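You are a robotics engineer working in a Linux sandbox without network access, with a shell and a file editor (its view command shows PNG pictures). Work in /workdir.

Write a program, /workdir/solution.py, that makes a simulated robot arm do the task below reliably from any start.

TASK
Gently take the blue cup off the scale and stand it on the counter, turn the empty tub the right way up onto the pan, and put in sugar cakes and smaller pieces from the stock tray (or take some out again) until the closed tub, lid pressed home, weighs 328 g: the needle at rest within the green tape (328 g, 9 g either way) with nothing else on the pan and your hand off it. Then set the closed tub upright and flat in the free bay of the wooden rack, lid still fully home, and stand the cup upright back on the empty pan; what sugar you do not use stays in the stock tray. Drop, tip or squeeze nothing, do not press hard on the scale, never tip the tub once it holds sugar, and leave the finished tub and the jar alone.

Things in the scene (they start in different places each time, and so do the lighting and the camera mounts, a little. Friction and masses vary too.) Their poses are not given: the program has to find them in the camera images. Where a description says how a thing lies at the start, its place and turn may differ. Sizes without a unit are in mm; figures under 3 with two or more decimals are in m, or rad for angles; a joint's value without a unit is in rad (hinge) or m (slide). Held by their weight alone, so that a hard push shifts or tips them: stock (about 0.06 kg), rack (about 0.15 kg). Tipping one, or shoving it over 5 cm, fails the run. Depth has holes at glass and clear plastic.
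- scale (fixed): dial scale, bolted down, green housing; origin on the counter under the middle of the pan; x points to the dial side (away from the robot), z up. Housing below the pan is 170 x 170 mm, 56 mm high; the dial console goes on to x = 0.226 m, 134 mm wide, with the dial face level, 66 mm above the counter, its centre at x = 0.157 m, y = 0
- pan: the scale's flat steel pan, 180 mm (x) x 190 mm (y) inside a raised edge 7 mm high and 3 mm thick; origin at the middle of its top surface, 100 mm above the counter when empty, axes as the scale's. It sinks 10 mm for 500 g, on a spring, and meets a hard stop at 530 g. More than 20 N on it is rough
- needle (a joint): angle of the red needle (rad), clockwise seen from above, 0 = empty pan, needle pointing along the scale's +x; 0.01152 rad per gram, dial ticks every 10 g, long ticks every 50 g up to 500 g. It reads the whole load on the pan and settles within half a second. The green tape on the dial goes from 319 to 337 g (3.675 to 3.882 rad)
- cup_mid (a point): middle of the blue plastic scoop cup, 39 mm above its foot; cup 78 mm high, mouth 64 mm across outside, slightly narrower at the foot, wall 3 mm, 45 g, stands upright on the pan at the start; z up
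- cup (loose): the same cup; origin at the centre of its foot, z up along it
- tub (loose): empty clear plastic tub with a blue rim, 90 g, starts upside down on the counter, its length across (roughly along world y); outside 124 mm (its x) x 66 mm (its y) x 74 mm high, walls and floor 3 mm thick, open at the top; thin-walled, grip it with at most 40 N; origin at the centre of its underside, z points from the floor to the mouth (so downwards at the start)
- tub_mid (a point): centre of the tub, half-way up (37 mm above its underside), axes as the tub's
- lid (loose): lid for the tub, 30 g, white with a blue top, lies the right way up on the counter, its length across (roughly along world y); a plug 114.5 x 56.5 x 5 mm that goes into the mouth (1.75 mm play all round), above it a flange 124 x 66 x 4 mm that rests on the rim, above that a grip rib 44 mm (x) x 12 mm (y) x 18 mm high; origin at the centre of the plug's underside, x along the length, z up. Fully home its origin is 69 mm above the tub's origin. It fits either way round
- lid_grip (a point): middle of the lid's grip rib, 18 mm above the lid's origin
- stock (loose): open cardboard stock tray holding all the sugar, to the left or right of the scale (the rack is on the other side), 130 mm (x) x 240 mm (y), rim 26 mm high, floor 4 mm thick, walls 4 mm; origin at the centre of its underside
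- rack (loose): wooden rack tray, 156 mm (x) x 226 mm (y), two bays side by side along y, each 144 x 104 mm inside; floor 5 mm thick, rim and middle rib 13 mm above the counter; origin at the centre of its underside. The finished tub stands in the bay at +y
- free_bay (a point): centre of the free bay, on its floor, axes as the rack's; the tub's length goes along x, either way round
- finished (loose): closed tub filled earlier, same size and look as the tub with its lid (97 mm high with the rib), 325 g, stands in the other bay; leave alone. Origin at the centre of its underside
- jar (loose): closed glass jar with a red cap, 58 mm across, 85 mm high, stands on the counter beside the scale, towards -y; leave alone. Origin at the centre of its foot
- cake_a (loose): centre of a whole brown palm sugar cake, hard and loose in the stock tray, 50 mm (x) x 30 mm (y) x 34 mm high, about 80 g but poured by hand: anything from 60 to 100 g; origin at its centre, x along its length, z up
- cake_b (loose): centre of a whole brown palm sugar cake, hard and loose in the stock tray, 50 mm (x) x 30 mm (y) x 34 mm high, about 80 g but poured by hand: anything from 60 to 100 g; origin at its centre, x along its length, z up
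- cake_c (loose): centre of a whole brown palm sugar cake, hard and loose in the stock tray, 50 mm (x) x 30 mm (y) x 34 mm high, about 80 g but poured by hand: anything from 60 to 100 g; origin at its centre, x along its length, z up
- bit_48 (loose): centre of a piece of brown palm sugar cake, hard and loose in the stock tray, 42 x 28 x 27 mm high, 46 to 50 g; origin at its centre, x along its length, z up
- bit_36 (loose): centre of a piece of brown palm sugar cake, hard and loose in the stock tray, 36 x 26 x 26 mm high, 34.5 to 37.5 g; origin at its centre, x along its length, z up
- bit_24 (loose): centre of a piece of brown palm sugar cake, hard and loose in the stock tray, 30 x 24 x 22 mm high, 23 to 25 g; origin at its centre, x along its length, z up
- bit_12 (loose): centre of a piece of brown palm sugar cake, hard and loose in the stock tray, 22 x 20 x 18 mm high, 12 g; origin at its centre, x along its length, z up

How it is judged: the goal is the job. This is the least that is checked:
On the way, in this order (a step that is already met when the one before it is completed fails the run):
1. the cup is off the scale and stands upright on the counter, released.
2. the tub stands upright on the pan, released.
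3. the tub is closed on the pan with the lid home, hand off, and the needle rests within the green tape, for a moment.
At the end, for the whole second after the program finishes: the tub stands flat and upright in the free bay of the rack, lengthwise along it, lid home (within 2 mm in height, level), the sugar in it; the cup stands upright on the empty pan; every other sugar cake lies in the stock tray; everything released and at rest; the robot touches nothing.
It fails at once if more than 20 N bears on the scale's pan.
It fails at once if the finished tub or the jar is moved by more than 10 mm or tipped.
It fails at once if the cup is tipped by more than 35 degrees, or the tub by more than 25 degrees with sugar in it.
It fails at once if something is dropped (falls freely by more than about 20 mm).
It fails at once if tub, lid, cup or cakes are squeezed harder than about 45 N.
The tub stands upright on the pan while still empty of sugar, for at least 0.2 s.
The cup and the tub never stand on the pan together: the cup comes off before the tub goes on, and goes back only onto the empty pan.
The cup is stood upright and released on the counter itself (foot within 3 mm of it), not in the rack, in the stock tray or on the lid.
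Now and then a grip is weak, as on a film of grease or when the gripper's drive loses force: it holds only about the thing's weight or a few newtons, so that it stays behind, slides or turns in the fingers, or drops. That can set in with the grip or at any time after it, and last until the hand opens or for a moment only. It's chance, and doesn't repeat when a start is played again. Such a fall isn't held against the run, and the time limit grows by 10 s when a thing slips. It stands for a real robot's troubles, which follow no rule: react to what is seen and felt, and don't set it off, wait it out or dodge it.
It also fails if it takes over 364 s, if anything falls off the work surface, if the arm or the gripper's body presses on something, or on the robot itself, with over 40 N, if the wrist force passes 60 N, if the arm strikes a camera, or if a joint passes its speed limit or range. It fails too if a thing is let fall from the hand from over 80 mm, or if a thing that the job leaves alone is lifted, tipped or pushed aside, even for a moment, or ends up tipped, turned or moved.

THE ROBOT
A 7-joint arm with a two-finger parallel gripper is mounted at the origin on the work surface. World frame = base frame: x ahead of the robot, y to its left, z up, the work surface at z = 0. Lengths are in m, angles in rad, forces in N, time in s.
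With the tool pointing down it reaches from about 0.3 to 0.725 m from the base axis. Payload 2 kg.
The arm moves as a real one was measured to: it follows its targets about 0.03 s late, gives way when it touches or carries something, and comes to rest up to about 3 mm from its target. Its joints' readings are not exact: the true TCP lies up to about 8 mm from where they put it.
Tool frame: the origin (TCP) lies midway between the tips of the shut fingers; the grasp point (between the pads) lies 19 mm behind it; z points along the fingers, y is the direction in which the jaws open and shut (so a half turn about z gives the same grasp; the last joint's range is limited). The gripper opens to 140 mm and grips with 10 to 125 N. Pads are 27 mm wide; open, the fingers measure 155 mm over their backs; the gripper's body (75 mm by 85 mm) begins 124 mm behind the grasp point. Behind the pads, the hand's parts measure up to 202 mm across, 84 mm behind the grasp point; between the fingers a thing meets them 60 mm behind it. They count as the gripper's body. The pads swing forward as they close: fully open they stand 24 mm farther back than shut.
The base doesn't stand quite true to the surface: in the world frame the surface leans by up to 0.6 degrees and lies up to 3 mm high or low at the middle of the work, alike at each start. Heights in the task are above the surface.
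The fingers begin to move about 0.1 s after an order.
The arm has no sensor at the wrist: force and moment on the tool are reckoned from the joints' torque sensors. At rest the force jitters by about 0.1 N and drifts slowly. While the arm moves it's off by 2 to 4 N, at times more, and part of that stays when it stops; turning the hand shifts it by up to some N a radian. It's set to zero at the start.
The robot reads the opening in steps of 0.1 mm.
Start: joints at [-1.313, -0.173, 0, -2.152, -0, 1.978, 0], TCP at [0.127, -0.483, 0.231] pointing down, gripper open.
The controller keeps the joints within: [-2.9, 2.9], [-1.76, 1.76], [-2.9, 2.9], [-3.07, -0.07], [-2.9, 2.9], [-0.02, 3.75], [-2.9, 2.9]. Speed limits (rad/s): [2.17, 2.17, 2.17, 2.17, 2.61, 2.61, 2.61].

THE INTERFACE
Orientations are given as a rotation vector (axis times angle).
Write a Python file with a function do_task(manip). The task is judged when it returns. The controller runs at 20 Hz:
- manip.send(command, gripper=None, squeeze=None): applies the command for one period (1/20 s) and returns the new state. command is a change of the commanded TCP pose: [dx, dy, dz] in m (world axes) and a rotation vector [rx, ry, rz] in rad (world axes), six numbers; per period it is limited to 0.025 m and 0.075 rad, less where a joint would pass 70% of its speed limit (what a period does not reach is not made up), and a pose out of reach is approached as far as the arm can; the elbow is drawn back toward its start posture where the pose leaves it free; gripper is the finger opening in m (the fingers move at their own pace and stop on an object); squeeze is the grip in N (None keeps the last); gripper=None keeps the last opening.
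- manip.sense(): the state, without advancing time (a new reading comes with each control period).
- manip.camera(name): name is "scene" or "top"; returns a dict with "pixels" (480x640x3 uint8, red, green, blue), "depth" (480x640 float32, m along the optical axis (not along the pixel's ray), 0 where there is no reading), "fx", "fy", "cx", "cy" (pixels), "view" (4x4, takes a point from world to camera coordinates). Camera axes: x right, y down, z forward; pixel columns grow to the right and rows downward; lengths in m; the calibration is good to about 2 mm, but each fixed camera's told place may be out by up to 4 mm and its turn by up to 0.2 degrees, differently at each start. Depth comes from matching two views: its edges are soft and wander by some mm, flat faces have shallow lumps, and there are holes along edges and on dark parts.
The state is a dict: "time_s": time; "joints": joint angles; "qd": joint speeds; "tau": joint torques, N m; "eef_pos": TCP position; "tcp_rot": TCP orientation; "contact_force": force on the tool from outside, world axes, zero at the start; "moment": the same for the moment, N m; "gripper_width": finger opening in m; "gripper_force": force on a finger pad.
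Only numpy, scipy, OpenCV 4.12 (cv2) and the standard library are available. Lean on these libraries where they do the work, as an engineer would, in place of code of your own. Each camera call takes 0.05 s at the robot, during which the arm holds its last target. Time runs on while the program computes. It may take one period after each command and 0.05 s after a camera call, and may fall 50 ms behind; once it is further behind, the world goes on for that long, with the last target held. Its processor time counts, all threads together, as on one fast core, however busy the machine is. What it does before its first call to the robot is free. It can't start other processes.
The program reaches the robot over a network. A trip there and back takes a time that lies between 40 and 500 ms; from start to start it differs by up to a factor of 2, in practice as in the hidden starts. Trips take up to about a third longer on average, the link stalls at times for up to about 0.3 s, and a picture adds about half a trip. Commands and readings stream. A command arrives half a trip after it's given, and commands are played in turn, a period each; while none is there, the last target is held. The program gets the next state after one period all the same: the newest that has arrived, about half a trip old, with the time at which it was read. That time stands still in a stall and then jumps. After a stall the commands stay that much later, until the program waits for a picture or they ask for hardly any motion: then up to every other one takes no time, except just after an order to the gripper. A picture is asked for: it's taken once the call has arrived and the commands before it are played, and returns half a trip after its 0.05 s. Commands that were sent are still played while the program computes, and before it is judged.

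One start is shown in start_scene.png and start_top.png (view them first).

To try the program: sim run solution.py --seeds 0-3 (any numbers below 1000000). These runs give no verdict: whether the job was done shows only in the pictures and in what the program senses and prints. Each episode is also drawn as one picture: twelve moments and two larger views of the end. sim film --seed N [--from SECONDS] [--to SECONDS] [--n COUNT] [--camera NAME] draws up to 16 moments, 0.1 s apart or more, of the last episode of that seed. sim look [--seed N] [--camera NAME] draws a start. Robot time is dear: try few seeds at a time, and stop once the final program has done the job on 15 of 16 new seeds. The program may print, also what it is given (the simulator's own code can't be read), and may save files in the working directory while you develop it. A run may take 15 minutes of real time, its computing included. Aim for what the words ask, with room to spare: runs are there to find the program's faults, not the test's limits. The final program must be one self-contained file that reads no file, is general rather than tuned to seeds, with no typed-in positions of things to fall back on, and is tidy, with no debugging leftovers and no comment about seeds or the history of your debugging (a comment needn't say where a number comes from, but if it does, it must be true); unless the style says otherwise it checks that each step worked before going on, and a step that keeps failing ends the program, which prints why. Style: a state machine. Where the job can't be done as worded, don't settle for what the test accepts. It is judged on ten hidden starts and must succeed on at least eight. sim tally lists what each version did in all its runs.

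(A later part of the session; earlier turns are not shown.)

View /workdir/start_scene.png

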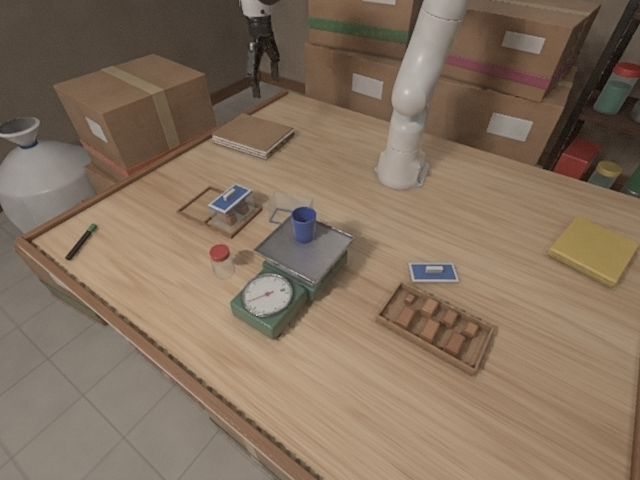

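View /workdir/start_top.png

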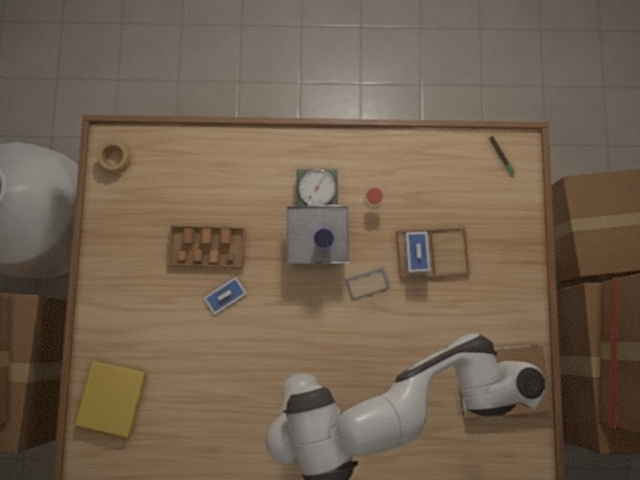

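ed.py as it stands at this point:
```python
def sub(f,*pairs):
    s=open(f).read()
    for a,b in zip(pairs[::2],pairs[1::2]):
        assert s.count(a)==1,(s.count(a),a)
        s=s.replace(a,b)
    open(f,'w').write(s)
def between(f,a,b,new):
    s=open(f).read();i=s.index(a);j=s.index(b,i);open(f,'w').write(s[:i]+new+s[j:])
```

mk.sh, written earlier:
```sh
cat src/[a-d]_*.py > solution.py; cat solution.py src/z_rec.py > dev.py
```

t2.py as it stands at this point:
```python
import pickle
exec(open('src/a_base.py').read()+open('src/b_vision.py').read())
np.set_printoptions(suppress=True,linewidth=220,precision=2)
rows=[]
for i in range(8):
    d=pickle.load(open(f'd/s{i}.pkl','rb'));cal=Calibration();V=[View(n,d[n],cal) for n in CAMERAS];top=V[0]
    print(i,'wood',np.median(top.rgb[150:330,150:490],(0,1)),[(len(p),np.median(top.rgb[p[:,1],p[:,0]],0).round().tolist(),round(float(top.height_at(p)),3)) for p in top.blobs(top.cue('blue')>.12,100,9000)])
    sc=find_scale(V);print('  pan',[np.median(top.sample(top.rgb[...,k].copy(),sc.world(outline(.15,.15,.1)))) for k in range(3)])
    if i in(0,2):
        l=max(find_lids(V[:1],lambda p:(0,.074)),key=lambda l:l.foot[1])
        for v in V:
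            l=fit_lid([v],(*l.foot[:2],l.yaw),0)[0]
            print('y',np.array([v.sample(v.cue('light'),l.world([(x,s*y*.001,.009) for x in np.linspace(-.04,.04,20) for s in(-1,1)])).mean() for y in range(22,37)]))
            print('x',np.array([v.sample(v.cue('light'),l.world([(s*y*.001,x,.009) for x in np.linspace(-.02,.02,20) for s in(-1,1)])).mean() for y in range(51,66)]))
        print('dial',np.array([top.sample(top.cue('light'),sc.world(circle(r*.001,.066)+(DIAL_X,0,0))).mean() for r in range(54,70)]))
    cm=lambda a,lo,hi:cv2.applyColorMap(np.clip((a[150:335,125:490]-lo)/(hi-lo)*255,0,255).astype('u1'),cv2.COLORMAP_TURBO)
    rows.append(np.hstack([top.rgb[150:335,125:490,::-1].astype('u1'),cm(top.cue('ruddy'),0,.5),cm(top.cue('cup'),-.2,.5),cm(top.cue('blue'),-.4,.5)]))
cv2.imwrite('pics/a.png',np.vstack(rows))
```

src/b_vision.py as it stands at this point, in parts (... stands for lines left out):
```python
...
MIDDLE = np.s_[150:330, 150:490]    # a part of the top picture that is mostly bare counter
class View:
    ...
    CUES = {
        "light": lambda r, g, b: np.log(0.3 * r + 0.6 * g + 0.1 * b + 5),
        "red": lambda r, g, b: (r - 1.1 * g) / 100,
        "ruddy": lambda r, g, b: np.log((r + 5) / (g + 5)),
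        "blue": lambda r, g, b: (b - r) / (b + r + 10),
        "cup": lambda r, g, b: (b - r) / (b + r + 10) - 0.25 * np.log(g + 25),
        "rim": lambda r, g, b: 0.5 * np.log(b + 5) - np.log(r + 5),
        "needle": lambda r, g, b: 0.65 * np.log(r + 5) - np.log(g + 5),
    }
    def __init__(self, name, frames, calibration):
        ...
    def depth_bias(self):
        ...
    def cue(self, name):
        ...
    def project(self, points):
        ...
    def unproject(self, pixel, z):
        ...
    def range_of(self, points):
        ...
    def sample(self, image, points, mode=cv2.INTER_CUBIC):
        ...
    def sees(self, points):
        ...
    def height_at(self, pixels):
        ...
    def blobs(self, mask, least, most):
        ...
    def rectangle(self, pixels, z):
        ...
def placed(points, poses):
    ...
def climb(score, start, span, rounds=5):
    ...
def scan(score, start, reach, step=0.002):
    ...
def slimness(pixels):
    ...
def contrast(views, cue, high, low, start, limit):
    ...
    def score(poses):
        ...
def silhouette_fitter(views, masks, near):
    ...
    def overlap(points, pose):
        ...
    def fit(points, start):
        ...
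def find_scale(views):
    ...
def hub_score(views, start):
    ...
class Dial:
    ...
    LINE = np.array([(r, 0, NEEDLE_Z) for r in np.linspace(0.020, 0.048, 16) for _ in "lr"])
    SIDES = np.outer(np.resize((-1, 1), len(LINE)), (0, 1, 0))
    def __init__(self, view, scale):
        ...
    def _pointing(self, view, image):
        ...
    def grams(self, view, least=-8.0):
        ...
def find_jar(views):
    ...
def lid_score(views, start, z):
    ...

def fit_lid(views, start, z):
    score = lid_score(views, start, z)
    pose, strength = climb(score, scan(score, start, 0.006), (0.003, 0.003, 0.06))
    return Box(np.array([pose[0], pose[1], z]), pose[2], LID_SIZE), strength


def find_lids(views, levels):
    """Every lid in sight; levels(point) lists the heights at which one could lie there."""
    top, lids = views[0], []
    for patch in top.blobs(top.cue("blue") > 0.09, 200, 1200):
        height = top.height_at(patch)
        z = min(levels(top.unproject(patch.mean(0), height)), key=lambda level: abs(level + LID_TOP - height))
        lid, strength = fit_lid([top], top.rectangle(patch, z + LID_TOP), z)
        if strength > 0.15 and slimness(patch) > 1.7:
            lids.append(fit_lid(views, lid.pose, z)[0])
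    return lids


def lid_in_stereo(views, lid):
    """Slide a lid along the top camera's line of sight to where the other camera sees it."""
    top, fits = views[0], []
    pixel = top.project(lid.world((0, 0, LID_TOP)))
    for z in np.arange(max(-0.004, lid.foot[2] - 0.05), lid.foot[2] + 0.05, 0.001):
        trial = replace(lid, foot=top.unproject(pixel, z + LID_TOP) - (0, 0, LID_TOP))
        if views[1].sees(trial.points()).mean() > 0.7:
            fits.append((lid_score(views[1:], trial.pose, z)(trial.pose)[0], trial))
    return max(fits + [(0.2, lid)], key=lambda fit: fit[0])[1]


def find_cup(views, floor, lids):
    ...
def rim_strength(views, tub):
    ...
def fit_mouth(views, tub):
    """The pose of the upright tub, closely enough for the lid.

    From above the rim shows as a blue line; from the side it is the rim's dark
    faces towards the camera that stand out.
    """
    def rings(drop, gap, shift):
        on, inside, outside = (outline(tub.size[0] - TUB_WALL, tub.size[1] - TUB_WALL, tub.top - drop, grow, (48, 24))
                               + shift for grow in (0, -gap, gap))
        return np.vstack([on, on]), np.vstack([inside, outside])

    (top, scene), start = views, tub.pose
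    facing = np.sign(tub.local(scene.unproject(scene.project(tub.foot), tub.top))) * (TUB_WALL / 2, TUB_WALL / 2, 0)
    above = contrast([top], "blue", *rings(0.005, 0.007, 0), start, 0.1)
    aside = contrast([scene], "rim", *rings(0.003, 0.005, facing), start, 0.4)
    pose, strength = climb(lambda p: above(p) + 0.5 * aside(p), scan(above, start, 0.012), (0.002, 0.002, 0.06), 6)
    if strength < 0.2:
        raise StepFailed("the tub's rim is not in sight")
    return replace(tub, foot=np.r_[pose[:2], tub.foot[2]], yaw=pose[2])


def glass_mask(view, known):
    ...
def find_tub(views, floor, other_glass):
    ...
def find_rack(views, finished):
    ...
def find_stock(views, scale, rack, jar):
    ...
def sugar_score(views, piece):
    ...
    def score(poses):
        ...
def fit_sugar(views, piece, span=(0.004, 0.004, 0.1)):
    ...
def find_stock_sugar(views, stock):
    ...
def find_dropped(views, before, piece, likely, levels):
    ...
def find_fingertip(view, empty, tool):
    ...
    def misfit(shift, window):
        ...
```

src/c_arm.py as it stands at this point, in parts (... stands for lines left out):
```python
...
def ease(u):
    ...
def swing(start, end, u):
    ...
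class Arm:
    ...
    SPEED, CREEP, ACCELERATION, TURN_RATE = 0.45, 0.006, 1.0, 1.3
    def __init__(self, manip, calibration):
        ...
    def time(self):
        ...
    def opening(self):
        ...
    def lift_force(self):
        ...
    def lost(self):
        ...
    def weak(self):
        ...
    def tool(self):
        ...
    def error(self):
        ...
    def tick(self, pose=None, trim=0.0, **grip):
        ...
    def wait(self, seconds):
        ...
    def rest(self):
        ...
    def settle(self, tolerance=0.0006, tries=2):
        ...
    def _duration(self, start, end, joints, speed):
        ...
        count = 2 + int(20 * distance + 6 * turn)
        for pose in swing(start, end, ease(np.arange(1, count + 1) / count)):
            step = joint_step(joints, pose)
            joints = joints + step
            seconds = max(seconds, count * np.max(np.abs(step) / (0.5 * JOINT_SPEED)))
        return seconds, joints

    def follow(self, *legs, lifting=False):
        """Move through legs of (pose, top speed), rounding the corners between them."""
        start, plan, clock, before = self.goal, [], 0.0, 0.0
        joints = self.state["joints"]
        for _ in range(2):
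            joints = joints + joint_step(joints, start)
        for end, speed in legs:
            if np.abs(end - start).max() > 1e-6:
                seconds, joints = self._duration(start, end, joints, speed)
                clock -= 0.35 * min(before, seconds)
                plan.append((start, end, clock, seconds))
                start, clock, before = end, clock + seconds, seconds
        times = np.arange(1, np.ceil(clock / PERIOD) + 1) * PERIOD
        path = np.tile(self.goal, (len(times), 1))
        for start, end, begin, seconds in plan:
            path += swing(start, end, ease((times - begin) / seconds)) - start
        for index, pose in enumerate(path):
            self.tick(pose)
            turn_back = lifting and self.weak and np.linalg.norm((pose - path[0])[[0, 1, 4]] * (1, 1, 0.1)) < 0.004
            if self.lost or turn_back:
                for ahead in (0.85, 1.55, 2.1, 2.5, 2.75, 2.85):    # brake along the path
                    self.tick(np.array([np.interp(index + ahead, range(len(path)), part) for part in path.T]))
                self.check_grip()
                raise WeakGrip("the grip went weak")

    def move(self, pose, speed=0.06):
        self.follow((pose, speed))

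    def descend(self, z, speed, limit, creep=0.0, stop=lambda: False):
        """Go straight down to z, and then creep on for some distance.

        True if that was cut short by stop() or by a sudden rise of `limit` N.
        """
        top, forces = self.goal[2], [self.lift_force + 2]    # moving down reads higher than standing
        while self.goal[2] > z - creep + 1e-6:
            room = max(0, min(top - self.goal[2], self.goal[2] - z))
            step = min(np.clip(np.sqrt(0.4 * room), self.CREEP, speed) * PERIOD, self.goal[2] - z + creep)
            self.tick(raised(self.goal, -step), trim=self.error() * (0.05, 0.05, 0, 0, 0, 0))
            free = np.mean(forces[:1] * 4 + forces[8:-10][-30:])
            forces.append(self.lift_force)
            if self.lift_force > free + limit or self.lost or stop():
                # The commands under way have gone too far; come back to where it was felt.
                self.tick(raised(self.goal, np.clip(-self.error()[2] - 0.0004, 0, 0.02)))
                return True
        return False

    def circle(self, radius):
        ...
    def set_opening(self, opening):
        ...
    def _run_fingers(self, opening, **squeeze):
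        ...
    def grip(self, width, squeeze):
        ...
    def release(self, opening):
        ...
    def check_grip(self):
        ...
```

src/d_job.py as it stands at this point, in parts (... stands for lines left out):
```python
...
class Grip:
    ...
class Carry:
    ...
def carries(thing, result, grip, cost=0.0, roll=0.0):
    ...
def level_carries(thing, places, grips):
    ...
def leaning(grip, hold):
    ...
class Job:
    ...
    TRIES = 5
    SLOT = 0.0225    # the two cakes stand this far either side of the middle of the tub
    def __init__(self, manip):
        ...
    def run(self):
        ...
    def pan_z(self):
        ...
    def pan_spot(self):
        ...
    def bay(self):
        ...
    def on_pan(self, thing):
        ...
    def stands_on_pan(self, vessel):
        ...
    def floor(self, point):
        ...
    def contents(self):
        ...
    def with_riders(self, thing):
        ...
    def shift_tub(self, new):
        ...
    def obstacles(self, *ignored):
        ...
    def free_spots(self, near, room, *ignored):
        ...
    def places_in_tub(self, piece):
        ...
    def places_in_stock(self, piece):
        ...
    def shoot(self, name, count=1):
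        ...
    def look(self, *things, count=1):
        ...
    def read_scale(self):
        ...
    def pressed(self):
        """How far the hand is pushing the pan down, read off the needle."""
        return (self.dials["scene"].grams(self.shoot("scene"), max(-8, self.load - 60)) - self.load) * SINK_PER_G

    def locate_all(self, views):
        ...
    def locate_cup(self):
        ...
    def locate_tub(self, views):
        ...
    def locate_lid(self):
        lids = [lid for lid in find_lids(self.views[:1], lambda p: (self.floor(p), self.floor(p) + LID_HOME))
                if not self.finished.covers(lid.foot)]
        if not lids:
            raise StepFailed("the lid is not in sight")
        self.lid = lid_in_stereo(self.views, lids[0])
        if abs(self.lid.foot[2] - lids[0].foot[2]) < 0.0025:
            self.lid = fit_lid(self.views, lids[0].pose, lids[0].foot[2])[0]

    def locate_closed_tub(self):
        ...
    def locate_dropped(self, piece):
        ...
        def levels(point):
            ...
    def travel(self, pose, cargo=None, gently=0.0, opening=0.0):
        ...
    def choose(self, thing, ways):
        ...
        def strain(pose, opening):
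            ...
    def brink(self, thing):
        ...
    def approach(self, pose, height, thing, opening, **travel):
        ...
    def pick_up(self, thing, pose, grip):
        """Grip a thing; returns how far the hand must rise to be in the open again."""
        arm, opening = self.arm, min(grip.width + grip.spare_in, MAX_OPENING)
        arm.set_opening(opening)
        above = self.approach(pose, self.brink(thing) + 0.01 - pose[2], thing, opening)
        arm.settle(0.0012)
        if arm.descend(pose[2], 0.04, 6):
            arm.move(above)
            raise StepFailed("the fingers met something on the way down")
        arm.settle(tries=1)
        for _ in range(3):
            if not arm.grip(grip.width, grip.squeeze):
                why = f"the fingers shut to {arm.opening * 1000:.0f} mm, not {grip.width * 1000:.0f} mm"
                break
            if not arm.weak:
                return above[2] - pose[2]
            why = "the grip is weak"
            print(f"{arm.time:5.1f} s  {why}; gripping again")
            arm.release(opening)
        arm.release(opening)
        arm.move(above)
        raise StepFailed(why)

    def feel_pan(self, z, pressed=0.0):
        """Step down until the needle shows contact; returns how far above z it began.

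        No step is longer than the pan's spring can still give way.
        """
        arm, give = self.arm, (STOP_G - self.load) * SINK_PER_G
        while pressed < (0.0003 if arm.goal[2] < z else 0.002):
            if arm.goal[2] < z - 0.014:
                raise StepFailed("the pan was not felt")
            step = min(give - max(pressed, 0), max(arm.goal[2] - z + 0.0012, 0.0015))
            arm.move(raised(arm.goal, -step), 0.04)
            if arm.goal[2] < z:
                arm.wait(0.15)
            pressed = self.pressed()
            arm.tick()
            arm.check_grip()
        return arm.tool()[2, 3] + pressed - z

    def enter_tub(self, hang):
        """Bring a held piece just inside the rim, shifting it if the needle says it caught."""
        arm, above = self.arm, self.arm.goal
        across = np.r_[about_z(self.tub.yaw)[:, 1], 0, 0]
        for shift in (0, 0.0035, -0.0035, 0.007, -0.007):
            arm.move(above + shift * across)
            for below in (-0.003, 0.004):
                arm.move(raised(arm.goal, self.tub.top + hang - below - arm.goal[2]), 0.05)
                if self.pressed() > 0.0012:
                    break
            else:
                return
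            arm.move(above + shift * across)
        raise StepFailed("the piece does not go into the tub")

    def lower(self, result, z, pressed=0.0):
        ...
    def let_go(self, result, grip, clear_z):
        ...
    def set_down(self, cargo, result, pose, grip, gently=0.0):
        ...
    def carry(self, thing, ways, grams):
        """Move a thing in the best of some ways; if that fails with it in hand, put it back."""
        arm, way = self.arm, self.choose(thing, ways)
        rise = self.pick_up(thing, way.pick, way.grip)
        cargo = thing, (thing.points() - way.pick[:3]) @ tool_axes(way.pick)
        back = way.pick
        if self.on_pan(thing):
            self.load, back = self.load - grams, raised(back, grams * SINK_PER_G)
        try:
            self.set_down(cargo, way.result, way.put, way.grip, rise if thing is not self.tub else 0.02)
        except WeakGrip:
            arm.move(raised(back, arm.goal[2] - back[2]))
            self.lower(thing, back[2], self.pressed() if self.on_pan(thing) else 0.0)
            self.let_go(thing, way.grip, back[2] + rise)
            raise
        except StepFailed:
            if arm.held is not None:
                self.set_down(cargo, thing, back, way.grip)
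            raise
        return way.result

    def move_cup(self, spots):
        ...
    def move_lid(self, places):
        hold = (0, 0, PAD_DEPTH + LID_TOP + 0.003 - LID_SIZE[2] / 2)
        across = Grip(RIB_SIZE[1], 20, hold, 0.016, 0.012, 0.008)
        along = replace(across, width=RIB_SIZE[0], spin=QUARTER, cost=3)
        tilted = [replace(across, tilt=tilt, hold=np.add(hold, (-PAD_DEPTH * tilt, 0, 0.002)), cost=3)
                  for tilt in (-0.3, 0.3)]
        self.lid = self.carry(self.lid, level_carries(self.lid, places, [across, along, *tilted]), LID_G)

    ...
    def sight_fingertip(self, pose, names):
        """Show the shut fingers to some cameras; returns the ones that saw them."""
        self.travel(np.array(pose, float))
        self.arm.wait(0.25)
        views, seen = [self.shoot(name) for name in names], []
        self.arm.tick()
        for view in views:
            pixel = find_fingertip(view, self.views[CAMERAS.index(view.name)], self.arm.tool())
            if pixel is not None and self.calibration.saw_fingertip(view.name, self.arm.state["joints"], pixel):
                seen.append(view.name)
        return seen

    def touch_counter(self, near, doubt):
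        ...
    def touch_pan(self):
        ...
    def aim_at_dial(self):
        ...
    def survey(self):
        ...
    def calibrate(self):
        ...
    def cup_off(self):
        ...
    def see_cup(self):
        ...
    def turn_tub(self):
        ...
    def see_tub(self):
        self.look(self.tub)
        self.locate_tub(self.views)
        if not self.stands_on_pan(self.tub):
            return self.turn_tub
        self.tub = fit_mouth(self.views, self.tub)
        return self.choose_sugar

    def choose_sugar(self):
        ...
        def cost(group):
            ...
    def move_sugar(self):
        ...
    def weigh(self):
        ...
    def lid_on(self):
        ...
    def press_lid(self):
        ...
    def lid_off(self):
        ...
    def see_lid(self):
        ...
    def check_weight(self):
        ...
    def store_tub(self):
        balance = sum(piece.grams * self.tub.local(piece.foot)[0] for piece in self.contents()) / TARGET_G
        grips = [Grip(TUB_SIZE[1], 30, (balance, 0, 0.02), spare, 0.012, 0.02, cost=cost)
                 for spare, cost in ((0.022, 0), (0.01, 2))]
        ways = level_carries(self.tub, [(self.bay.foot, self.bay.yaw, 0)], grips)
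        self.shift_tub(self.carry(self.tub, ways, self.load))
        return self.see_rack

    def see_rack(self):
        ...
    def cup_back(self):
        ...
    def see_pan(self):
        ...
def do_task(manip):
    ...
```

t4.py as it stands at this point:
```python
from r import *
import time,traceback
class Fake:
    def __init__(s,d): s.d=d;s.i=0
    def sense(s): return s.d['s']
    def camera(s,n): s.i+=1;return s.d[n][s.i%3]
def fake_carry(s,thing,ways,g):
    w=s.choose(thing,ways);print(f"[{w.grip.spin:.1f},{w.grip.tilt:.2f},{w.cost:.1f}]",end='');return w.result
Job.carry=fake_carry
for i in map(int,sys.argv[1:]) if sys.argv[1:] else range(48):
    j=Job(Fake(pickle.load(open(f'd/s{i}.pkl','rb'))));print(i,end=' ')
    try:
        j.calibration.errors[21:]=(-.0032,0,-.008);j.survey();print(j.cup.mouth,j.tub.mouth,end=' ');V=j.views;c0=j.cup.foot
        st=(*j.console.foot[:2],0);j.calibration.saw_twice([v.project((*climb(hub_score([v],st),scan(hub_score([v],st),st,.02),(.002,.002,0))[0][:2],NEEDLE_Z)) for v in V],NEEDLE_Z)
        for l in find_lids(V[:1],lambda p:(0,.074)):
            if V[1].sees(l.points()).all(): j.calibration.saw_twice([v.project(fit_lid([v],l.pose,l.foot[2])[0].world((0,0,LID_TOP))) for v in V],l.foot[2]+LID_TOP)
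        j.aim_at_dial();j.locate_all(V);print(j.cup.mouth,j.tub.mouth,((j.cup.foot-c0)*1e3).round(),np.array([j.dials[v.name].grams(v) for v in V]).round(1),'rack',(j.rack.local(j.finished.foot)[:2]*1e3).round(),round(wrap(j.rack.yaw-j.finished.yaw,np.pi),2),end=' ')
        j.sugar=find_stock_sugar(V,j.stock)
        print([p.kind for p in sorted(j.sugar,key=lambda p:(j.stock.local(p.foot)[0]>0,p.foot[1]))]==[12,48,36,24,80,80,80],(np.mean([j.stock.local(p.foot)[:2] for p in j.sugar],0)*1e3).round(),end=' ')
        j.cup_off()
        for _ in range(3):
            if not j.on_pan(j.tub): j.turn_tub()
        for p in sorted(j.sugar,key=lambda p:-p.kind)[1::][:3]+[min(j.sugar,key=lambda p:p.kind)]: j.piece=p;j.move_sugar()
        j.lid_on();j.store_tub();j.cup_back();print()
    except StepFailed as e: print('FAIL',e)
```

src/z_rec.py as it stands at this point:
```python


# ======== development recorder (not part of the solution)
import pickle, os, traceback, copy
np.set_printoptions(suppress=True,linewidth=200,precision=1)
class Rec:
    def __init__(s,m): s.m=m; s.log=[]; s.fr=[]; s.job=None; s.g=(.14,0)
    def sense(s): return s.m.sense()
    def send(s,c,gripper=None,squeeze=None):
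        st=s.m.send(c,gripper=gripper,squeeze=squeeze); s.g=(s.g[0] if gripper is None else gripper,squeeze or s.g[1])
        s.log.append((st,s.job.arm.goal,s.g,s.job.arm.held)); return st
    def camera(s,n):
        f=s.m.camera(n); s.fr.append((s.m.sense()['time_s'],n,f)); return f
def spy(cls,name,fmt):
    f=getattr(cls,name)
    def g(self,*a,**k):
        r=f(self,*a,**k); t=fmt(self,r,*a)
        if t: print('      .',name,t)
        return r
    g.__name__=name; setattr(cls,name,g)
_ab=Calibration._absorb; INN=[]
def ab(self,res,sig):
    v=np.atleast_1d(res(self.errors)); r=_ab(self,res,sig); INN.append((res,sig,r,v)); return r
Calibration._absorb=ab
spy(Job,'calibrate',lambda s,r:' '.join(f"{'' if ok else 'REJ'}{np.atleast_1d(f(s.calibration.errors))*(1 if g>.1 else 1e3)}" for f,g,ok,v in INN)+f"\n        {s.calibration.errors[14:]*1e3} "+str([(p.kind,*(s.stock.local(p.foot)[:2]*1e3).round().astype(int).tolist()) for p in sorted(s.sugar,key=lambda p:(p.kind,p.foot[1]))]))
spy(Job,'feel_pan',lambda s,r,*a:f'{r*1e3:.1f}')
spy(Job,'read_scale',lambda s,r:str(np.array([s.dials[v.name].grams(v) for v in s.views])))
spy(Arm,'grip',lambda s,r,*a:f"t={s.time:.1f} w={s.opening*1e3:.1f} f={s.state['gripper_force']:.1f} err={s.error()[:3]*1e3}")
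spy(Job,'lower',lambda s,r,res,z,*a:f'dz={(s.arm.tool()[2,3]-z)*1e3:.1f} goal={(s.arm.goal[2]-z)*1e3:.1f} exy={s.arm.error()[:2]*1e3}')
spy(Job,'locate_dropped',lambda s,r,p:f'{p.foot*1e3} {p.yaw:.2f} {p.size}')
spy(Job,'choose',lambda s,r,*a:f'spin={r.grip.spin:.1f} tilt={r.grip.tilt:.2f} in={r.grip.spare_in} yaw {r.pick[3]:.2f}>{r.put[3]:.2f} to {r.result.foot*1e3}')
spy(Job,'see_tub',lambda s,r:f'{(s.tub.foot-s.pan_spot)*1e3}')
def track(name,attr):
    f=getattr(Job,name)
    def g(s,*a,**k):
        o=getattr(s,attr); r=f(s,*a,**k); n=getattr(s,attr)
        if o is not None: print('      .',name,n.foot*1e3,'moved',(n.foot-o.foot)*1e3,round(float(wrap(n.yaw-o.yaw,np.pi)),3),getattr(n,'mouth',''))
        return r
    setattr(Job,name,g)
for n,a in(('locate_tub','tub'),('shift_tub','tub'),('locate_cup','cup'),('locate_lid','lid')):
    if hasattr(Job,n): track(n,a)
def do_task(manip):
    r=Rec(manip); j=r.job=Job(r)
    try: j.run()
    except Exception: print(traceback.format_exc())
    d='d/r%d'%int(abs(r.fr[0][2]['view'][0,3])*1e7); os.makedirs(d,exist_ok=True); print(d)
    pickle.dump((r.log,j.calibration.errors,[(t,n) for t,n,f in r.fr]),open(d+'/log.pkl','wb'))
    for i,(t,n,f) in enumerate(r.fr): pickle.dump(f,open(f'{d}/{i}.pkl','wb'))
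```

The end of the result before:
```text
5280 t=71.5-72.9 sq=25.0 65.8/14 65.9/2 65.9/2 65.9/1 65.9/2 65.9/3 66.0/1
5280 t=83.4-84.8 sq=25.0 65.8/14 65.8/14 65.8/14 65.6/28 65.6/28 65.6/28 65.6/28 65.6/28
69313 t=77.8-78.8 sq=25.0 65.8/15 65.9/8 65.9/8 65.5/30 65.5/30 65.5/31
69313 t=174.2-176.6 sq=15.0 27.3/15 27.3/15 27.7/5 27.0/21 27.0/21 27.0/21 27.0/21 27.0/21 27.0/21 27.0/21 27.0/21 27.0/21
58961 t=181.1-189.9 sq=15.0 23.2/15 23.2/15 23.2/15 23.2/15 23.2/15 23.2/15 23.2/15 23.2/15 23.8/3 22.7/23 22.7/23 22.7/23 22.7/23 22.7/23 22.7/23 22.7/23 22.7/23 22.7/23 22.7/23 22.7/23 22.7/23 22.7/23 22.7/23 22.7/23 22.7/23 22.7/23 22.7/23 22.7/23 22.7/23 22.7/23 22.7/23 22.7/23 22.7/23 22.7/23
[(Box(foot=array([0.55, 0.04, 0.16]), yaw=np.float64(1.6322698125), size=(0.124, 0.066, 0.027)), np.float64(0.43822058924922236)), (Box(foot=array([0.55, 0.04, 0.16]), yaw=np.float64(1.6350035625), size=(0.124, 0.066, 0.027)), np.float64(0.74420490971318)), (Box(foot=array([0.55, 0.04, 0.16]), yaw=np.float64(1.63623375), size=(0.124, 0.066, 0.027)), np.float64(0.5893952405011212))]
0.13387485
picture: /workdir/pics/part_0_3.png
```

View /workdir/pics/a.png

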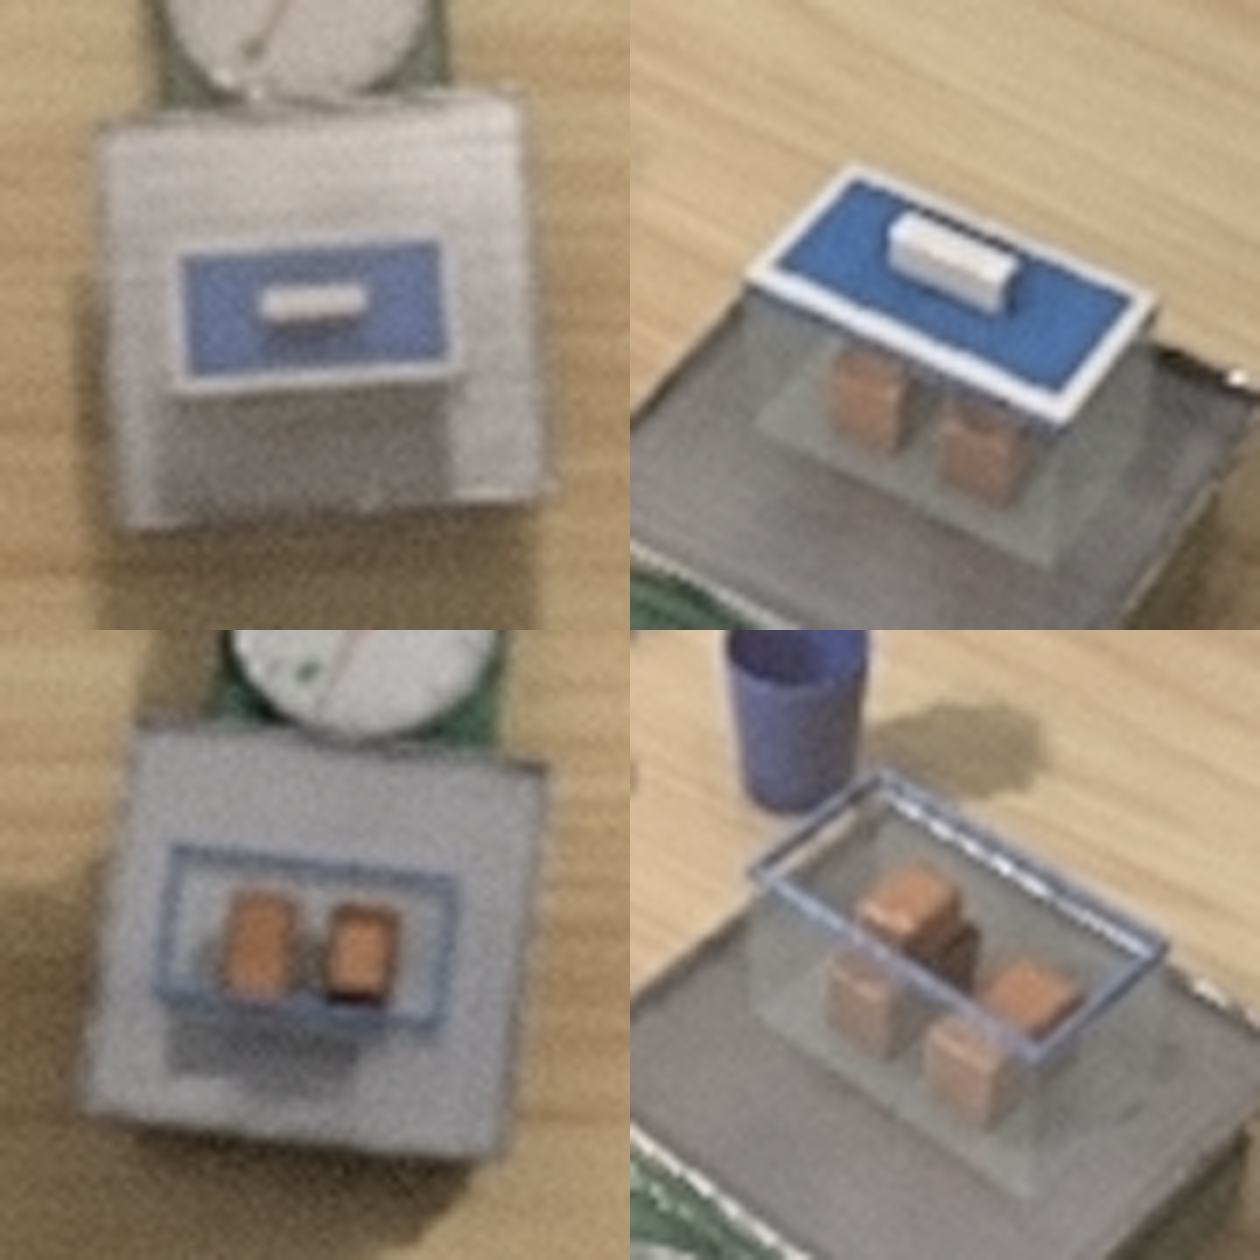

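```bash
cd /workdir; python3 - <<'E'
from ed import *
f='src/b_vision.py'
between(f,'def find_lids(','def lid_in_stereo','''def find_lids(views, levels):
    """Every lid in sight; levels(point) lists the heights at which one could lie there."""
    top, lids = views[0], []
    blue = cv2.morphologyEx(cv2.GaussianBlur(top.cue("blue"), (0, 0), 0.8), cv2.MORPH_CLOSE, np.ones((3, 3)))
    for patch in [patch for least in (0.09, 0.045, 0.16) for patch in top.blobs(blue > least, 200, 1200)]:
        height = top.height_at(patch)
        seen = top.unproject(patch.mean(0), height)
        if slimness(patch) < 1.6 or any(lid.covers(seen) for lid in lids):
            continue
        z = min(levels(seen), key=lambda level: abs(level + LID_TOP - height))
        lid, strength = fit_lid([top], top.rectangle(patch, z + LID_TOP), z)
        if strength > 0.15:
            lids.append(fit_lid(views, lid.pose, z)[0])
    return lids


''')
sub(f,'rings(0.005, 0.007, 0)','rings(0.003, 0.007, 0)')
f='src/c_arm.py'
sub(f,'def follow(self, *legs, lifting=False):','def follow(self, *legs, lifting=False, trim=0.0):','''            self.tick(pose)
            turn_back''','''            self.tick(pose, trim / len(path))
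            turn_back''','''rounding the corners between them."""''','''rounding the corners between them.

        It brakes and raises if the held thing is lost, or if the grip weakens while `lifting` it.
        """''','''    def descend(''','''    def step_down(self, depth):
        """A short step that also takes out most of the sideways error left by the last one."""
        self.follow((raised(self.goal, -depth), 0.04), trim=self.error() * (0.7, 0.7, 0, 0, 0, 0))

    def descend(''')
f='src/d_job.py'
sub(f,'arm.move(raised(arm.goal, -step), 0.04)','arm.step_down(step)','arm.move(raised(arm.goal, self.tub.top + hang - below - arm.goal[2]), 0.05)','arm.step_down(arm.goal[2] - (self.tub.top + hang - below))',
'''            pressed = self.pressed()
            arm.tick()
''','''            pressed = self.pressed()
''','''        return (self.dials["scene"].grams(self.shoot("scene"), max(-8, self.load - 60)) - self.load) * SINK_PER_G
''','''        grams = self.dials["scene"].grams(self.shoot("scene"), max(-8, self.load - 60))
        self.arm.tick()
        return (grams - self.load) * SINK_PER_G
''','Grip(TUB_SIZE[1], 30,','Grip(TUB_SIZE[1], 26,','0.016, 0.012, 0.008)','0.016, 0.012, 0.012)',
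'''            if not arm.weak:
                return above[2] - pose[2]
            why = "the grip is weak"
''','''            if not arm.weak and (attempt > 0 or arm.opening < grip.width + 0.002):
                return above[2] - pose[2]
            why = "the grip is weak" if arm.weak else "it is askew in the fingers"
''','for _ in range(3):\n            if not arm.grip','for attempt in range(3):\n            if not arm.grip',
'''        try:
            self.set_down(cargo, way.result''','''        try:
            back = back + self.draw_out(thing)
            self.set_down(cargo, way.result''',
'''    def feel_pan(''','''    def draw_out(self, thing):
        """Pull a held thing out from under the edge of the pan; returns the shift."""
        edge = thing.points(17)
        if thing.foot[2] > 0.05 or clearance(edge, [self.scale]) > 0.005:
            return 0.0
        shift = max(circle(0.02, 0, 16), key=lambda trial: clearance(edge + trial, [self.scale]))
        self.arm.move(raised(self.arm.goal, 0.003))
        self.arm.move(self.arm.goal + (*shift, 0, 0))
        return np.r_[shift, 0, 0]

    def feel_pan(''',
'''        self.look(self.tub)
        self.locate_tub(self.views)
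''','''        left = self.tub
        self.look(left, count=3 if self.upset else 1)
        self.locate_tub(self.views)
        if (not self.upset and (self.tub.mouth, self.tub.size) == (left.mouth, left.size)
                and np.linalg.norm(self.tub.foot - left.foot) < 0.007 and abs(wrap(self.tub.yaw - left.yaw)) < 0.25):
            self.tub = left    # the hand knows its pose better than the depth holes do
''','''        if not lids:
            raise StepFailed("the lid is not in sight")
''','''        if not lids:    # glare may have taken its colour
            lid, strength = fit_lid(self.views, self.lid.pose, self.lid.foot[2])
            if strength < 0.3:
                raise StepFailed("the lid is not in sight")
            lids = [lid]
''','''        self.arm.tick()
        for view in views:''','''        self.arm.tick()
        for view in views:''')
sub('src/z_rec.py',"spy(Job,'feel_pan',lambda s,r,*a:f'{r*1e3:.1f}')","spy(Job,'feel_pan',lambda s,r,*a:f'{r*1e3:.1f} exy={s.arm.error()[:2]*1e3}')")
E
cat > brief.sh <<'E'
grep -E "^seed.*(ran|stopped)|peaks|failed|Giving|Done|weighs|home|again|Error|dropped|d/r|REJ|too high" $1
E
sh mk.sh; python3 t4.py | grep -cE "True.*\]$"; sim run dev.py --seeds 3,41,8,21 > o1.txt; grep -vE "read_scale|choose|see_|cup \[|weigh$|move_sugar$" o1.txt
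```

```text
48
seed 3: ran (230.51 s, 2.04 s of it while the program computed)
  peaks (forces smoothed over 0.04 s; joint_speed as a share of its limit): {'wrist_N': 10.11, 'joint_speed': 0.71}
  printed:
      0.0 s  survey
      1.8 s  calibrate
          . feel_pan 0.5 exy=[0.3 0. ]
          . locate_tub [396.4 157.6   0. ] moved [-0.4  3.1  0. ] -0.01 down
          . locate_tub [397.  157.5   0. ] moved [ 0.6 -0.1  0. ] 0.024 down
          . calibrate [ 0.1 -0.1] [-0.   0.1] [0.1] [-0.  -0.2] [-0.   0.2] [-0.1  0. ] [0.1 0.2] [0.1] [0.  0.1] [0.] [-0.1  0. ] [-0.1 -0.2] [-0.2] [-0.2  0.2]
            [-1.   4.4 -0.1 -5.  -3.4 -2.3  0.  -3.2 -0.1 -6.4] [(12, -33, -75), (24, -33, 80), (36, -33, 29), (48, -31, -23), (80, 31, -59), (80, 31, 2), (80, 32, 60)]
     43.9 s  cup_off
          . grip t=50.6 w=63.4 f=20.2 err=[ 0.1 -0.2  0. ]
          . lower dz=-0.3 goal=-0.7 exy=[-0.5 -0.2]
     60.7 s  turn_tub
          . grip t=69.8 w=65.7 f=25.3 err=[ 0.1 -0.1 -0.1]
          . lower dz=0.5 goal=0.1 exy=[ 0.3 -0.1]
          . locate_tub [341.6 161.3   0. ] moved [1.6 1.3 0. ] 0.079 side
     83.0 s  turn_tub
          . grip t=91.4 w=65.6 f=25.5 err=[-0.8 -0.6  0.1]
          . feel_pan 1.2 exy=[ 0.4 -0.3]
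          . lower dz=-0.3 goal=-1.2 exy=[ 0.4 -0.3]
          . locate_tub [522.8  -9.1  98.2] moved [-0.3 -0.5 -1.8] -0.001 up
             the open tub weighs 90.3 g
          . grip t=113.8 w=29.3 f=14.8 err=[ 0.1 -0.  -0. ]
          . feel_pan -0.4 exy=[ 0.8 -0. ]
          . lower dz=-1.1 goal=-1.2 exy=[ 0.8 -0. ]
          . shift_tub [521.6  -8.3  96.9] moved [-0.2  0.2 -1.3] 0.011 up
             the open tub weighs 157.2 g
          . grip t=135.4 w=29.3 f=14.9 err=[ 0.2  0.2 -0.4]
          . feel_pan -0.0 exy=[ 0.4 -0.1]
          . lower dz=-1.1 goal=-1.2 exy=[ 0.4 -0.1]
          . shift_tub [521.4  -8.5  95.1] moved [-0.3 -0.1 -1.8] -0.011 up
             the open tub weighs 246.9 g
          . grip t=155.3 w=27.3 f=14.8 err=[ 0.  -0.  -0.5]
          . feel_pan -0.0 exy=[ 0.5 -0. ]
          . lower dz=-0.5 goal=-1.2 exy=[ 0.5 -0. ]
          . shift_tub [521.3  -8.6  94.1] moved [-0.  -0.1 -1. ] 0.0 up
             the open tub weighs 294.9 g
    167.6 s  lid_on
          . grip t=173.9 w=42.8 f=19.9 err=[-0.7  0.  -0.3]
          . feel_pan 4.5 exy=[ 0.5 -0.3]
          . feel_pan 0.4 exy=[ 0.2 -0.2]
          . lower dz=-1.1 goal=-1.2 exy=[ 0.2 -0.2]
    186.5 s  press_lid
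          . feel_pan 1.1 exy=[ 0.2 -0.1]
             the lid is +0.1 mm from home
    190.0 s  check_weight
          . locate_lid [520.6  -8.6 162.5] moved [-0.8  0.  -0.6] -0.01 
          . shift_tub [520.6  -8.6  93.5] moved [-0.8  0.  -0.6] -0.01 up
             the closed tub weighs 326.1 g
    192.6 s  store_tub
          . grip t=199.7 w=65.4 f=27.1 err=[-0.2  0.2  0.3]
          . lower dz=0.3 goal=-0.0 exy=[ 0.4 -0.2]
          . shift_tub [ 515.1 -429.7    5. ] moved [  -5.4 -421.1  -88.5] -1.482 up
          . locate_lid [ 514.9 -430.5   74. ] moved [-0.2 -0.8  0. ] 0.011 
          . shift_tub [ 514.9 -430.5    5. ] moved [-0.2 -0.8  0. ] 0.011 up
    211.5 s  cup_back
          . grip t=217.5 w=63.4 f=20.2 err=[-0.  -0.  -0.7]
          . feel_pan 1.2 exy=[ 0.5 -0. ]
          . lower dz=-0.8 goal=-1.2 exy=[ 0.5 -0. ]
    Done.
    d/r5280
seed 41: ran (253.46 s, 1.56 s of it while the program computed)
  peaks (forces smoothed over 0.04 s; joint_speed as a share of its limit): {'wrist_N': 9.93, 'joint_speed': 0.53}
  printed:
      0.0 s  survey
      2.2 s  calibrate
          . feel_pan 2.1 exy=[0.4 0.2]
          . locate_tub [403.1 195.9   0. ] moved [ 8.8 -3.   0. ] 0.003 down
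          . locate_tub [404.  196.4   0. ] moved [0.9 0.6 0. ] -0.015 down
          . calibrate [ 0.  -0.1] [0.1 0.1] [0.1] [-0.1 -0.1] [0.1 0.1] [0. 0.] [0.1 0.1] [0.1] [-0.  -0.1] [0.1] [-0.2  0.1] [-0.2  0.1] [-0.3] [-0.3 -0.2] [-0.1  0.6]
            [-2.3  4.1 -0.8 -3.9 -4.4 -1.3  0.  -2.2 -0.1 -9.9] [(12, -33, -77), (24, -34, 78), (36, -31, 26), (48, -30, -27), (80, 30, -58), (80, 31, 2), (80, 31, 60)]
     46.8 s  cup_off
          . grip t=55.2 w=61.6 f=20.1 err=[-0.5 -0.4  0.1]
          . lower dz=0.4 goal=0.0 exy=[-0.1  0. ]
     67.2 s  turn_tub
          . grip t=78.0 w=65.6 f=25.3 err=[ 0.2 -0.1 -0.5]
          . lower dz=-0.4 goal=-0.8 exy=[-0.1 -0.6]
          . locate_tub [361.7 202.9   0. ] moved [1.7 2.9 0. ] 0.026 side
     91.3 s  turn_tub
          . grip t=100.0 w=65.7 f=26.0 err=[-0.2 -0.5  0.2]
          . feel_pan -1.5 exy=[ 0.2 -0.1]
          . lower dz=-2.9 goal=-4.2 exy=[ 0.2 -0.1]
          . locate_tub [556.5  40.7  98.2] moved [ 0.5  0.5 -1.8] 0.004 up
             the open tub weighs 89.8 g
          . grip t=123.5 w=29.3 f=14.9 err=[-0.3  0.2 -0.2]
          . feel_pan 0.1 exy=[0.8 0.1]
          . lower dz=-1.1 goal=-1.2 exy=[0.8 0.1]
          . shift_tub [556.2  41.8  97. ] moved [ 0.   0.2 -1.2] 0.001 up
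             the open tub weighs 151.6 g
          . grip t=144.7 w=29.3 f=15.0 err=[-0.2  0.  -0.2]
          . feel_pan 0.2 exy=[0.6 0. ]
          . lower dz=-1.0 goal=-1.2 exy=[0.6 0. ]
          . shift_tub [556.   41.8  95.1] moved [-0.2 -0.  -1.8] -0.009 up
             the open tub weighs 243.8 g
          . grip t=166.0 w=27.3 f=14.7 err=[-0.4  0.3  0.3]
          . feel_pan -0.6 exy=[0.3 0.1]
          . lower dz=-2.3 goal=-2.7 exy=[0.3 0.1]
          . shift_tub [556.   41.9  94.1] moved [ 0.   0.1 -1. ] 0.004 up
             the open tub weighs 293.6 g
    180.8 s  lid_on
          . grip t=188.5 w=11.8 f=4.6 err=[-0.4  0.2 -0.2]
    188.5 s  the grip is weak; gripping again
          . grip t=190.4 w=10.9 f=19.8 err=[-0.4  0.2 -0.3]
          . feel_pan 0.3 exy=[0.5 0. ]
          . lower dz=-1.0 goal=-1.2 exy=[0.5 0. ]
    199.7 s  press_lid
          . feel_pan 0.8 exy=[0.4 0.1]
             the lid is -0.2 mm from home
    203.5 s  check_weight
          . locate_lid [555.3  41.6 162.5] moved [-0.7 -0.3 -0.6] -0.002 
          . shift_tub [555.3  41.6  93.5] moved [-0.7 -0.3 -0.6] -0.002 up
             the closed tub weighs 324.4 g
    206.5 s  store_tub
          . grip t=217.4 w=65.4 f=27.3 err=[-0.4 -0.2  0. ]
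          . lower dz=0.7 goal=0.3 exy=[0.3 0.4]
          . shift_tub [520.3 345.9   5. ] moved [-35.  304.3 -88.5] -1.552 up
          . locate_lid [520.2 344.6  74. ] moved [-0.1 -1.3  0. ] 0.004 
          . shift_tub [520.2 344.6   5. ] moved [-0.1 -1.3  0. ] 0.004 up
    231.1 s  cup_back
          . grip t=239.5 w=61.6 f=20.2 err=[-0.7 -0.4 -0.2]
          . feel_pan -0.5 exy=[0.6 0.2]
          . lower dz=-0.9 goal=-1.2 exy=[0.6 0.2]
    Done.
    d/r69313
seed 8: ran (253.92 s, 1.72 s of it while the program computed)
  peaks (forces smoothed over 0.04 s; joint_speed as a share of its limit): {'wrist_N': 12.1, 'joint_speed': 0.57}
  printed:
      0.0 s  survey
      1.8 s  calibrate
          . feel_pan 1.3 exy=[0.  0.3]
          . locate_tub [ 313.9 -294.8    0. ] moved [2.5 2.4 0. ] -0.003 down
          . locate_tub [ 314.1 -294.7    0. ] moved [0.2 0.  0. ] 0.009 down
          . calibrate [ 0. -0.] [0.1 0.2] [0.2] [-0.2  0.1] [0.1 0.2] [ 0.1 -0. ] [-0.1  0.1] [0.2] REJ[ 0.9 -2.7] [0.] [-0.2  0. ] [ 0.  -0.1] [-0.3] [-0.   0.3] [-0.8 -0.2]
            [-1.9  3.4 -0.7 -4.8 -3.  -0.4  0.  -2.4  0.3 -7.8] [(12, -36, -79), (24, -35, 78), (36, -34, 25), (48, -33, -28), (80, 29, -62), (80, 29, -3), (80, 30, 58)]
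     48.3 s  cup_off
          . grip t=55.4 w=63.2 f=20.2 err=[ 0.2 -0.1 -0.2]
          . lower dz=0.1 goal=-0.4 exy=[-0.4 -0. ]
     65.9 s  turn_tub
          . grip t=74.2 w=65.6 f=25.5 err=[-0.6  0.9 -0.3]
          . lower dz=-0.8 goal=-1.2 exy=[ 0.2 -0.1]
          . locate_tub [ 321.8 -199.5    0. ] moved [1.8 0.5 0. ] 0.04 side
     86.2 s  turn_tub
          . grip t=97.6 w=65.7 f=25.5 err=[-0.1  0.7 -0.4]
          . feel_pan -2.4 exy=[ 0.1 -0.1]
          . lower dz=-3.3 goal=-4.2 exy=[ 0.1 -0.1]
          . locate_tub [503.1 -25.9  98.2] moved [ 0.1  1.7 -1.8] -0.0 up
             the open tub weighs 91.1 g
          . grip t=120.6 w=29.3 f=15.0 err=[ 0.  -0.  -0.2]
          . feel_pan -0.0 exy=[ 0.7 -0.1]
          . lower dz=-1.0 goal=-1.2 exy=[ 0.7 -0.1]
          . shift_tub [501.7 -26.4  96.8] moved [-0.3  0.1 -1.4] 0.004 up
             the open tub weighs 160.2 g
          . grip t=140.4 w=29.3 f=14.8 err=[-0.   0.1 -0.4]
          . feel_pan 0.2 exy=[ 0.6 -0.1]
          . lower dz=-1.1 goal=-1.2 exy=[ 0.6 -0.1]
          . shift_tub [501.6 -26.5  95.6] moved [-0.1 -0.1 -1.2] -0.005 up
             the open tub weighs 222.5 g
          . grip t=159.8 w=27.3 f=14.7 err=[-0.1  0.1 -0.5]
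          . feel_pan 0.5 exy=[ 0.2 -0. ]
          . lower dz=-0.5 goal=-0.3 exy=[ 0.2 -0. ]
          . shift_tub [501.9 -26.3  94.6] moved [ 0.2  0.2 -0.9] 0.001 up
             the open tub weighs 269.3 g
          . grip t=178.1 w=23.2 f=15.1 err=[-0.1 -0.1 -0.3]
          . feel_pan -0.1 exy=[ 0.4 -0.1]
          . lower dz=-0.9 goal=-1.2 exy=[ 0.4 -0.1]
          . shift_tub [501.9 -26.5  94.1] moved [ 0.1 -0.2 -0.5] -0.0 up
             the open tub weighs 292.6 g
    190.0 s  lid_on
          . grip t=197.1 w=10.8 f=20.1 err=[-0.5 -0.4 -0.2]
          . feel_pan 0.5 exy=[ 0.4 -0.1]
          . lower dz=-0.5 goal=-1.2 exy=[ 0.4 -0.1]
    205.8 s  press_lid
          . feel_pan 0.9 exy=[ 0.3 -0.1]
             the lid is -0.1 mm from home
    209.2 s  check_weight
          . locate_lid [501.2 -26.4 162.5] moved [-0.8  0.1 -0.6] -0.001 
          . shift_tub [501.2 -26.4  93.5] moved [-0.8  0.1 -0.6] -0.001 up
             the closed tub weighs 323.7 g
    212.1 s  store_tub
          . grip t=221.9 w=65.4 f=27.2 err=[-1.2  0.1 -0.2]
          . lower dz=1.5 goal=1.1 exy=[ 0.5 -0.3]
          . shift_tub [ 474.2 -459.1    5. ] moved [ -27.  -432.7  -88.5] 1.484 up
          . locate_lid [ 474.  -458.4   74. ] moved [-0.1  0.7  0. ] 0.004 
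          . shift_tub [ 474.  -458.4    5. ] moved [-0.1  0.7  0. ] 0.004 up
    234.3 s  cup_back
          . grip t=241.4 w=63.2 f=20.3 err=[-0.6 -0.2 -0.2]
          . feel_pan 0.7 exy=[ 0.5 -0.1]
          . lower dz=-0.8 goal=-1.2 exy=[ 0.5 -0.1]
    Done.
    d/r371574
seed 21: ran (238.56 s, 1.72 s of it while the program computed)
  peaks (forces smoothed over 0.04 s; joint_speed as a share of its limit): {'wrist_N': 6.66, 'joint_speed': 0.53}
  printed:
      0.0 s  survey
      1.9 s  calibrate
          . feel_pan 1.2 exy=[0.3 0.2]
          . locate_tub [383.6 266.2   0. ] moved [-4.4 -7.6  0. ] 0.017 down
          . locate_tub [383.4 266.1   0. ] moved [-0.3 -0.1  0. ] -0.004 down
          . calibrate [-0. -0.] [-0.1  0.1] [0.2] [-0. -0.] [0.1 0.1] [0.1 0. ] [-0.   0.1] [0.2] [ 0.1 -0. ] [0.1] [-0.   0.1] [-0.  0.] [-0.2] [-0.5 -0.2]
            [-0.7  4.8 -0.5 -3.7 -4.9 -2.7  0.  -2.8  0.1 -7.6] [(12, -33, -77), (24, -34, 78), (36, -34, 26), (48, -33, -26), (80, 33, -61), (80, 31, 0), (80, 30, 60)]
     47.1 s  cup_off
          . grip t=54.1 w=62.3 f=0.9 err=[ 0.2 -0.3 -0. ]
     54.1 s  the grip is weak; gripping again
          . grip t=56.1 w=61.4 f=20.2 err=[ 0.1 -0.3 -0.1]
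          . lower dz=-0.2 goal=-0.5 exy=[-0.2 -0.2]
     66.5 s  turn_tub
          . grip t=76.8 w=65.7 f=25.6 err=[-0.5 -0.2  0. ]
          . lower dz=-1.2 goal=-1.6 exy=[0.3 0. ]
          . locate_tub [360.7 227.6   0. ] moved [0.7 7.6 0. ] 0.051 side
     90.2 s  turn_tub
          . grip t=100.3 w=65.9 f=25.3 err=[-0.8 -0.2 -0.9]
          . feel_pan 0.8 exy=[ 0.1 -0.5]
          . lower dz=-0.3 goal=-1.2 exy=[ 0.1 -0.5]
          . locate_tub [553.6  26.6  98.2] moved [ 0.2  1.5 -1.8] -0.001 up
             the open tub weighs 90.6 g
          . grip t=125.0 w=29.9 f=14.4 err=[0.2 0.  0. ]
          . feel_pan -0.3 exy=[ 0.8 -0.1]
          . lower dz=-1.1 goal=-1.2 exy=[ 0.8 -0.1]
          . shift_tub [552.4  26.5  96.7] moved [-0.1  0.1 -1.5] -0.005 up
             the open tub weighs 163.5 g
          . grip t=144.5 w=29.3 f=14.9 err=[0.4 0.1 0.2]
          . feel_pan -0.5 exy=[ 0.4 -0. ]
          . lower dz=-1.2 goal=-1.2 exy=[ 0.4 -0. ]
          . shift_tub [552.2  26.7  94.8] moved [-0.2  0.2 -1.9] 0.005 up
             the open tub weighs 258.9 g
          . grip t=163.8 w=25.3 f=14.9 err=[ 0.1 -0.1  0.1]
          . feel_pan -0.5 exy=[ 0.5 -0. ]
          . lower dz=-0.8 goal=-1.2 exy=[ 0.5 -0. ]
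          . shift_tub [552.6  26.6  94.1] moved [ 0.3 -0.1 -0.7] 0.0 up
             the open tub weighs 294.5 g
    176.0 s  lid_on
          . grip t=182.7 w=10.9 f=19.9 err=[-0.6  0.1 -0.3]
          . feel_pan 0.7 exy=[ 0.4 -0.1]
          . lower dz=-0.9 goal=-1.2 exy=[ 0.4 -0.1]
    191.4 s  press_lid
          . feel_pan 1.1 exy=[0.4 0. ]
             the lid is +0.1 mm from home
    195.2 s  check_weight
          . locate_lid [552.   26.6 162.5] moved [-0.6 -0.  -0.6] 0.002 
          . shift_tub [552.   26.6  93.5] moved [-0.6 -0.  -0.6] 0.002 up
             the closed tub weighs 325.3 g
    198.2 s  store_tub
          . grip t=208.0 w=65.4 f=27.2 err=[-0.4 -0.3  0.1]
          . lower dz=0.5 goal=0.1 exy=[ 0.3 -0.1]
          . shift_tub [ 531.1 -392.4    5. ] moved [ -20.9 -419.   -88.5] -1.432 up
          . locate_lid [ 531.3 -392.6   74. ] moved [ 0.2 -0.2  0. ] 0.005 
          . shift_tub [ 531.3 -392.6    5. ] moved [ 0.2 -0.2  0. ] 0.005 up
    220.2 s  cup_back
          . grip t=226.1 w=61.4 f=20.2 err=[-0.   0.1 -0.4]
          . feel_pan 0.5 exy=[0.7 0.2]
          . lower dz=-0.8 goal=-1.2 exy=[0.7 0.2]
    Done.
    d/r57143
seed 3 drawn, picture: /workdir/pics/film_70_3.png
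seed 8 drawn, picture: /workdir/pics/film_70_8.png
seed 21 drawn, picture: /workdir/pics/film_70_21.png
seed 41 drawn, picture: /workdir/pics/film_70_41.png
4 run
```

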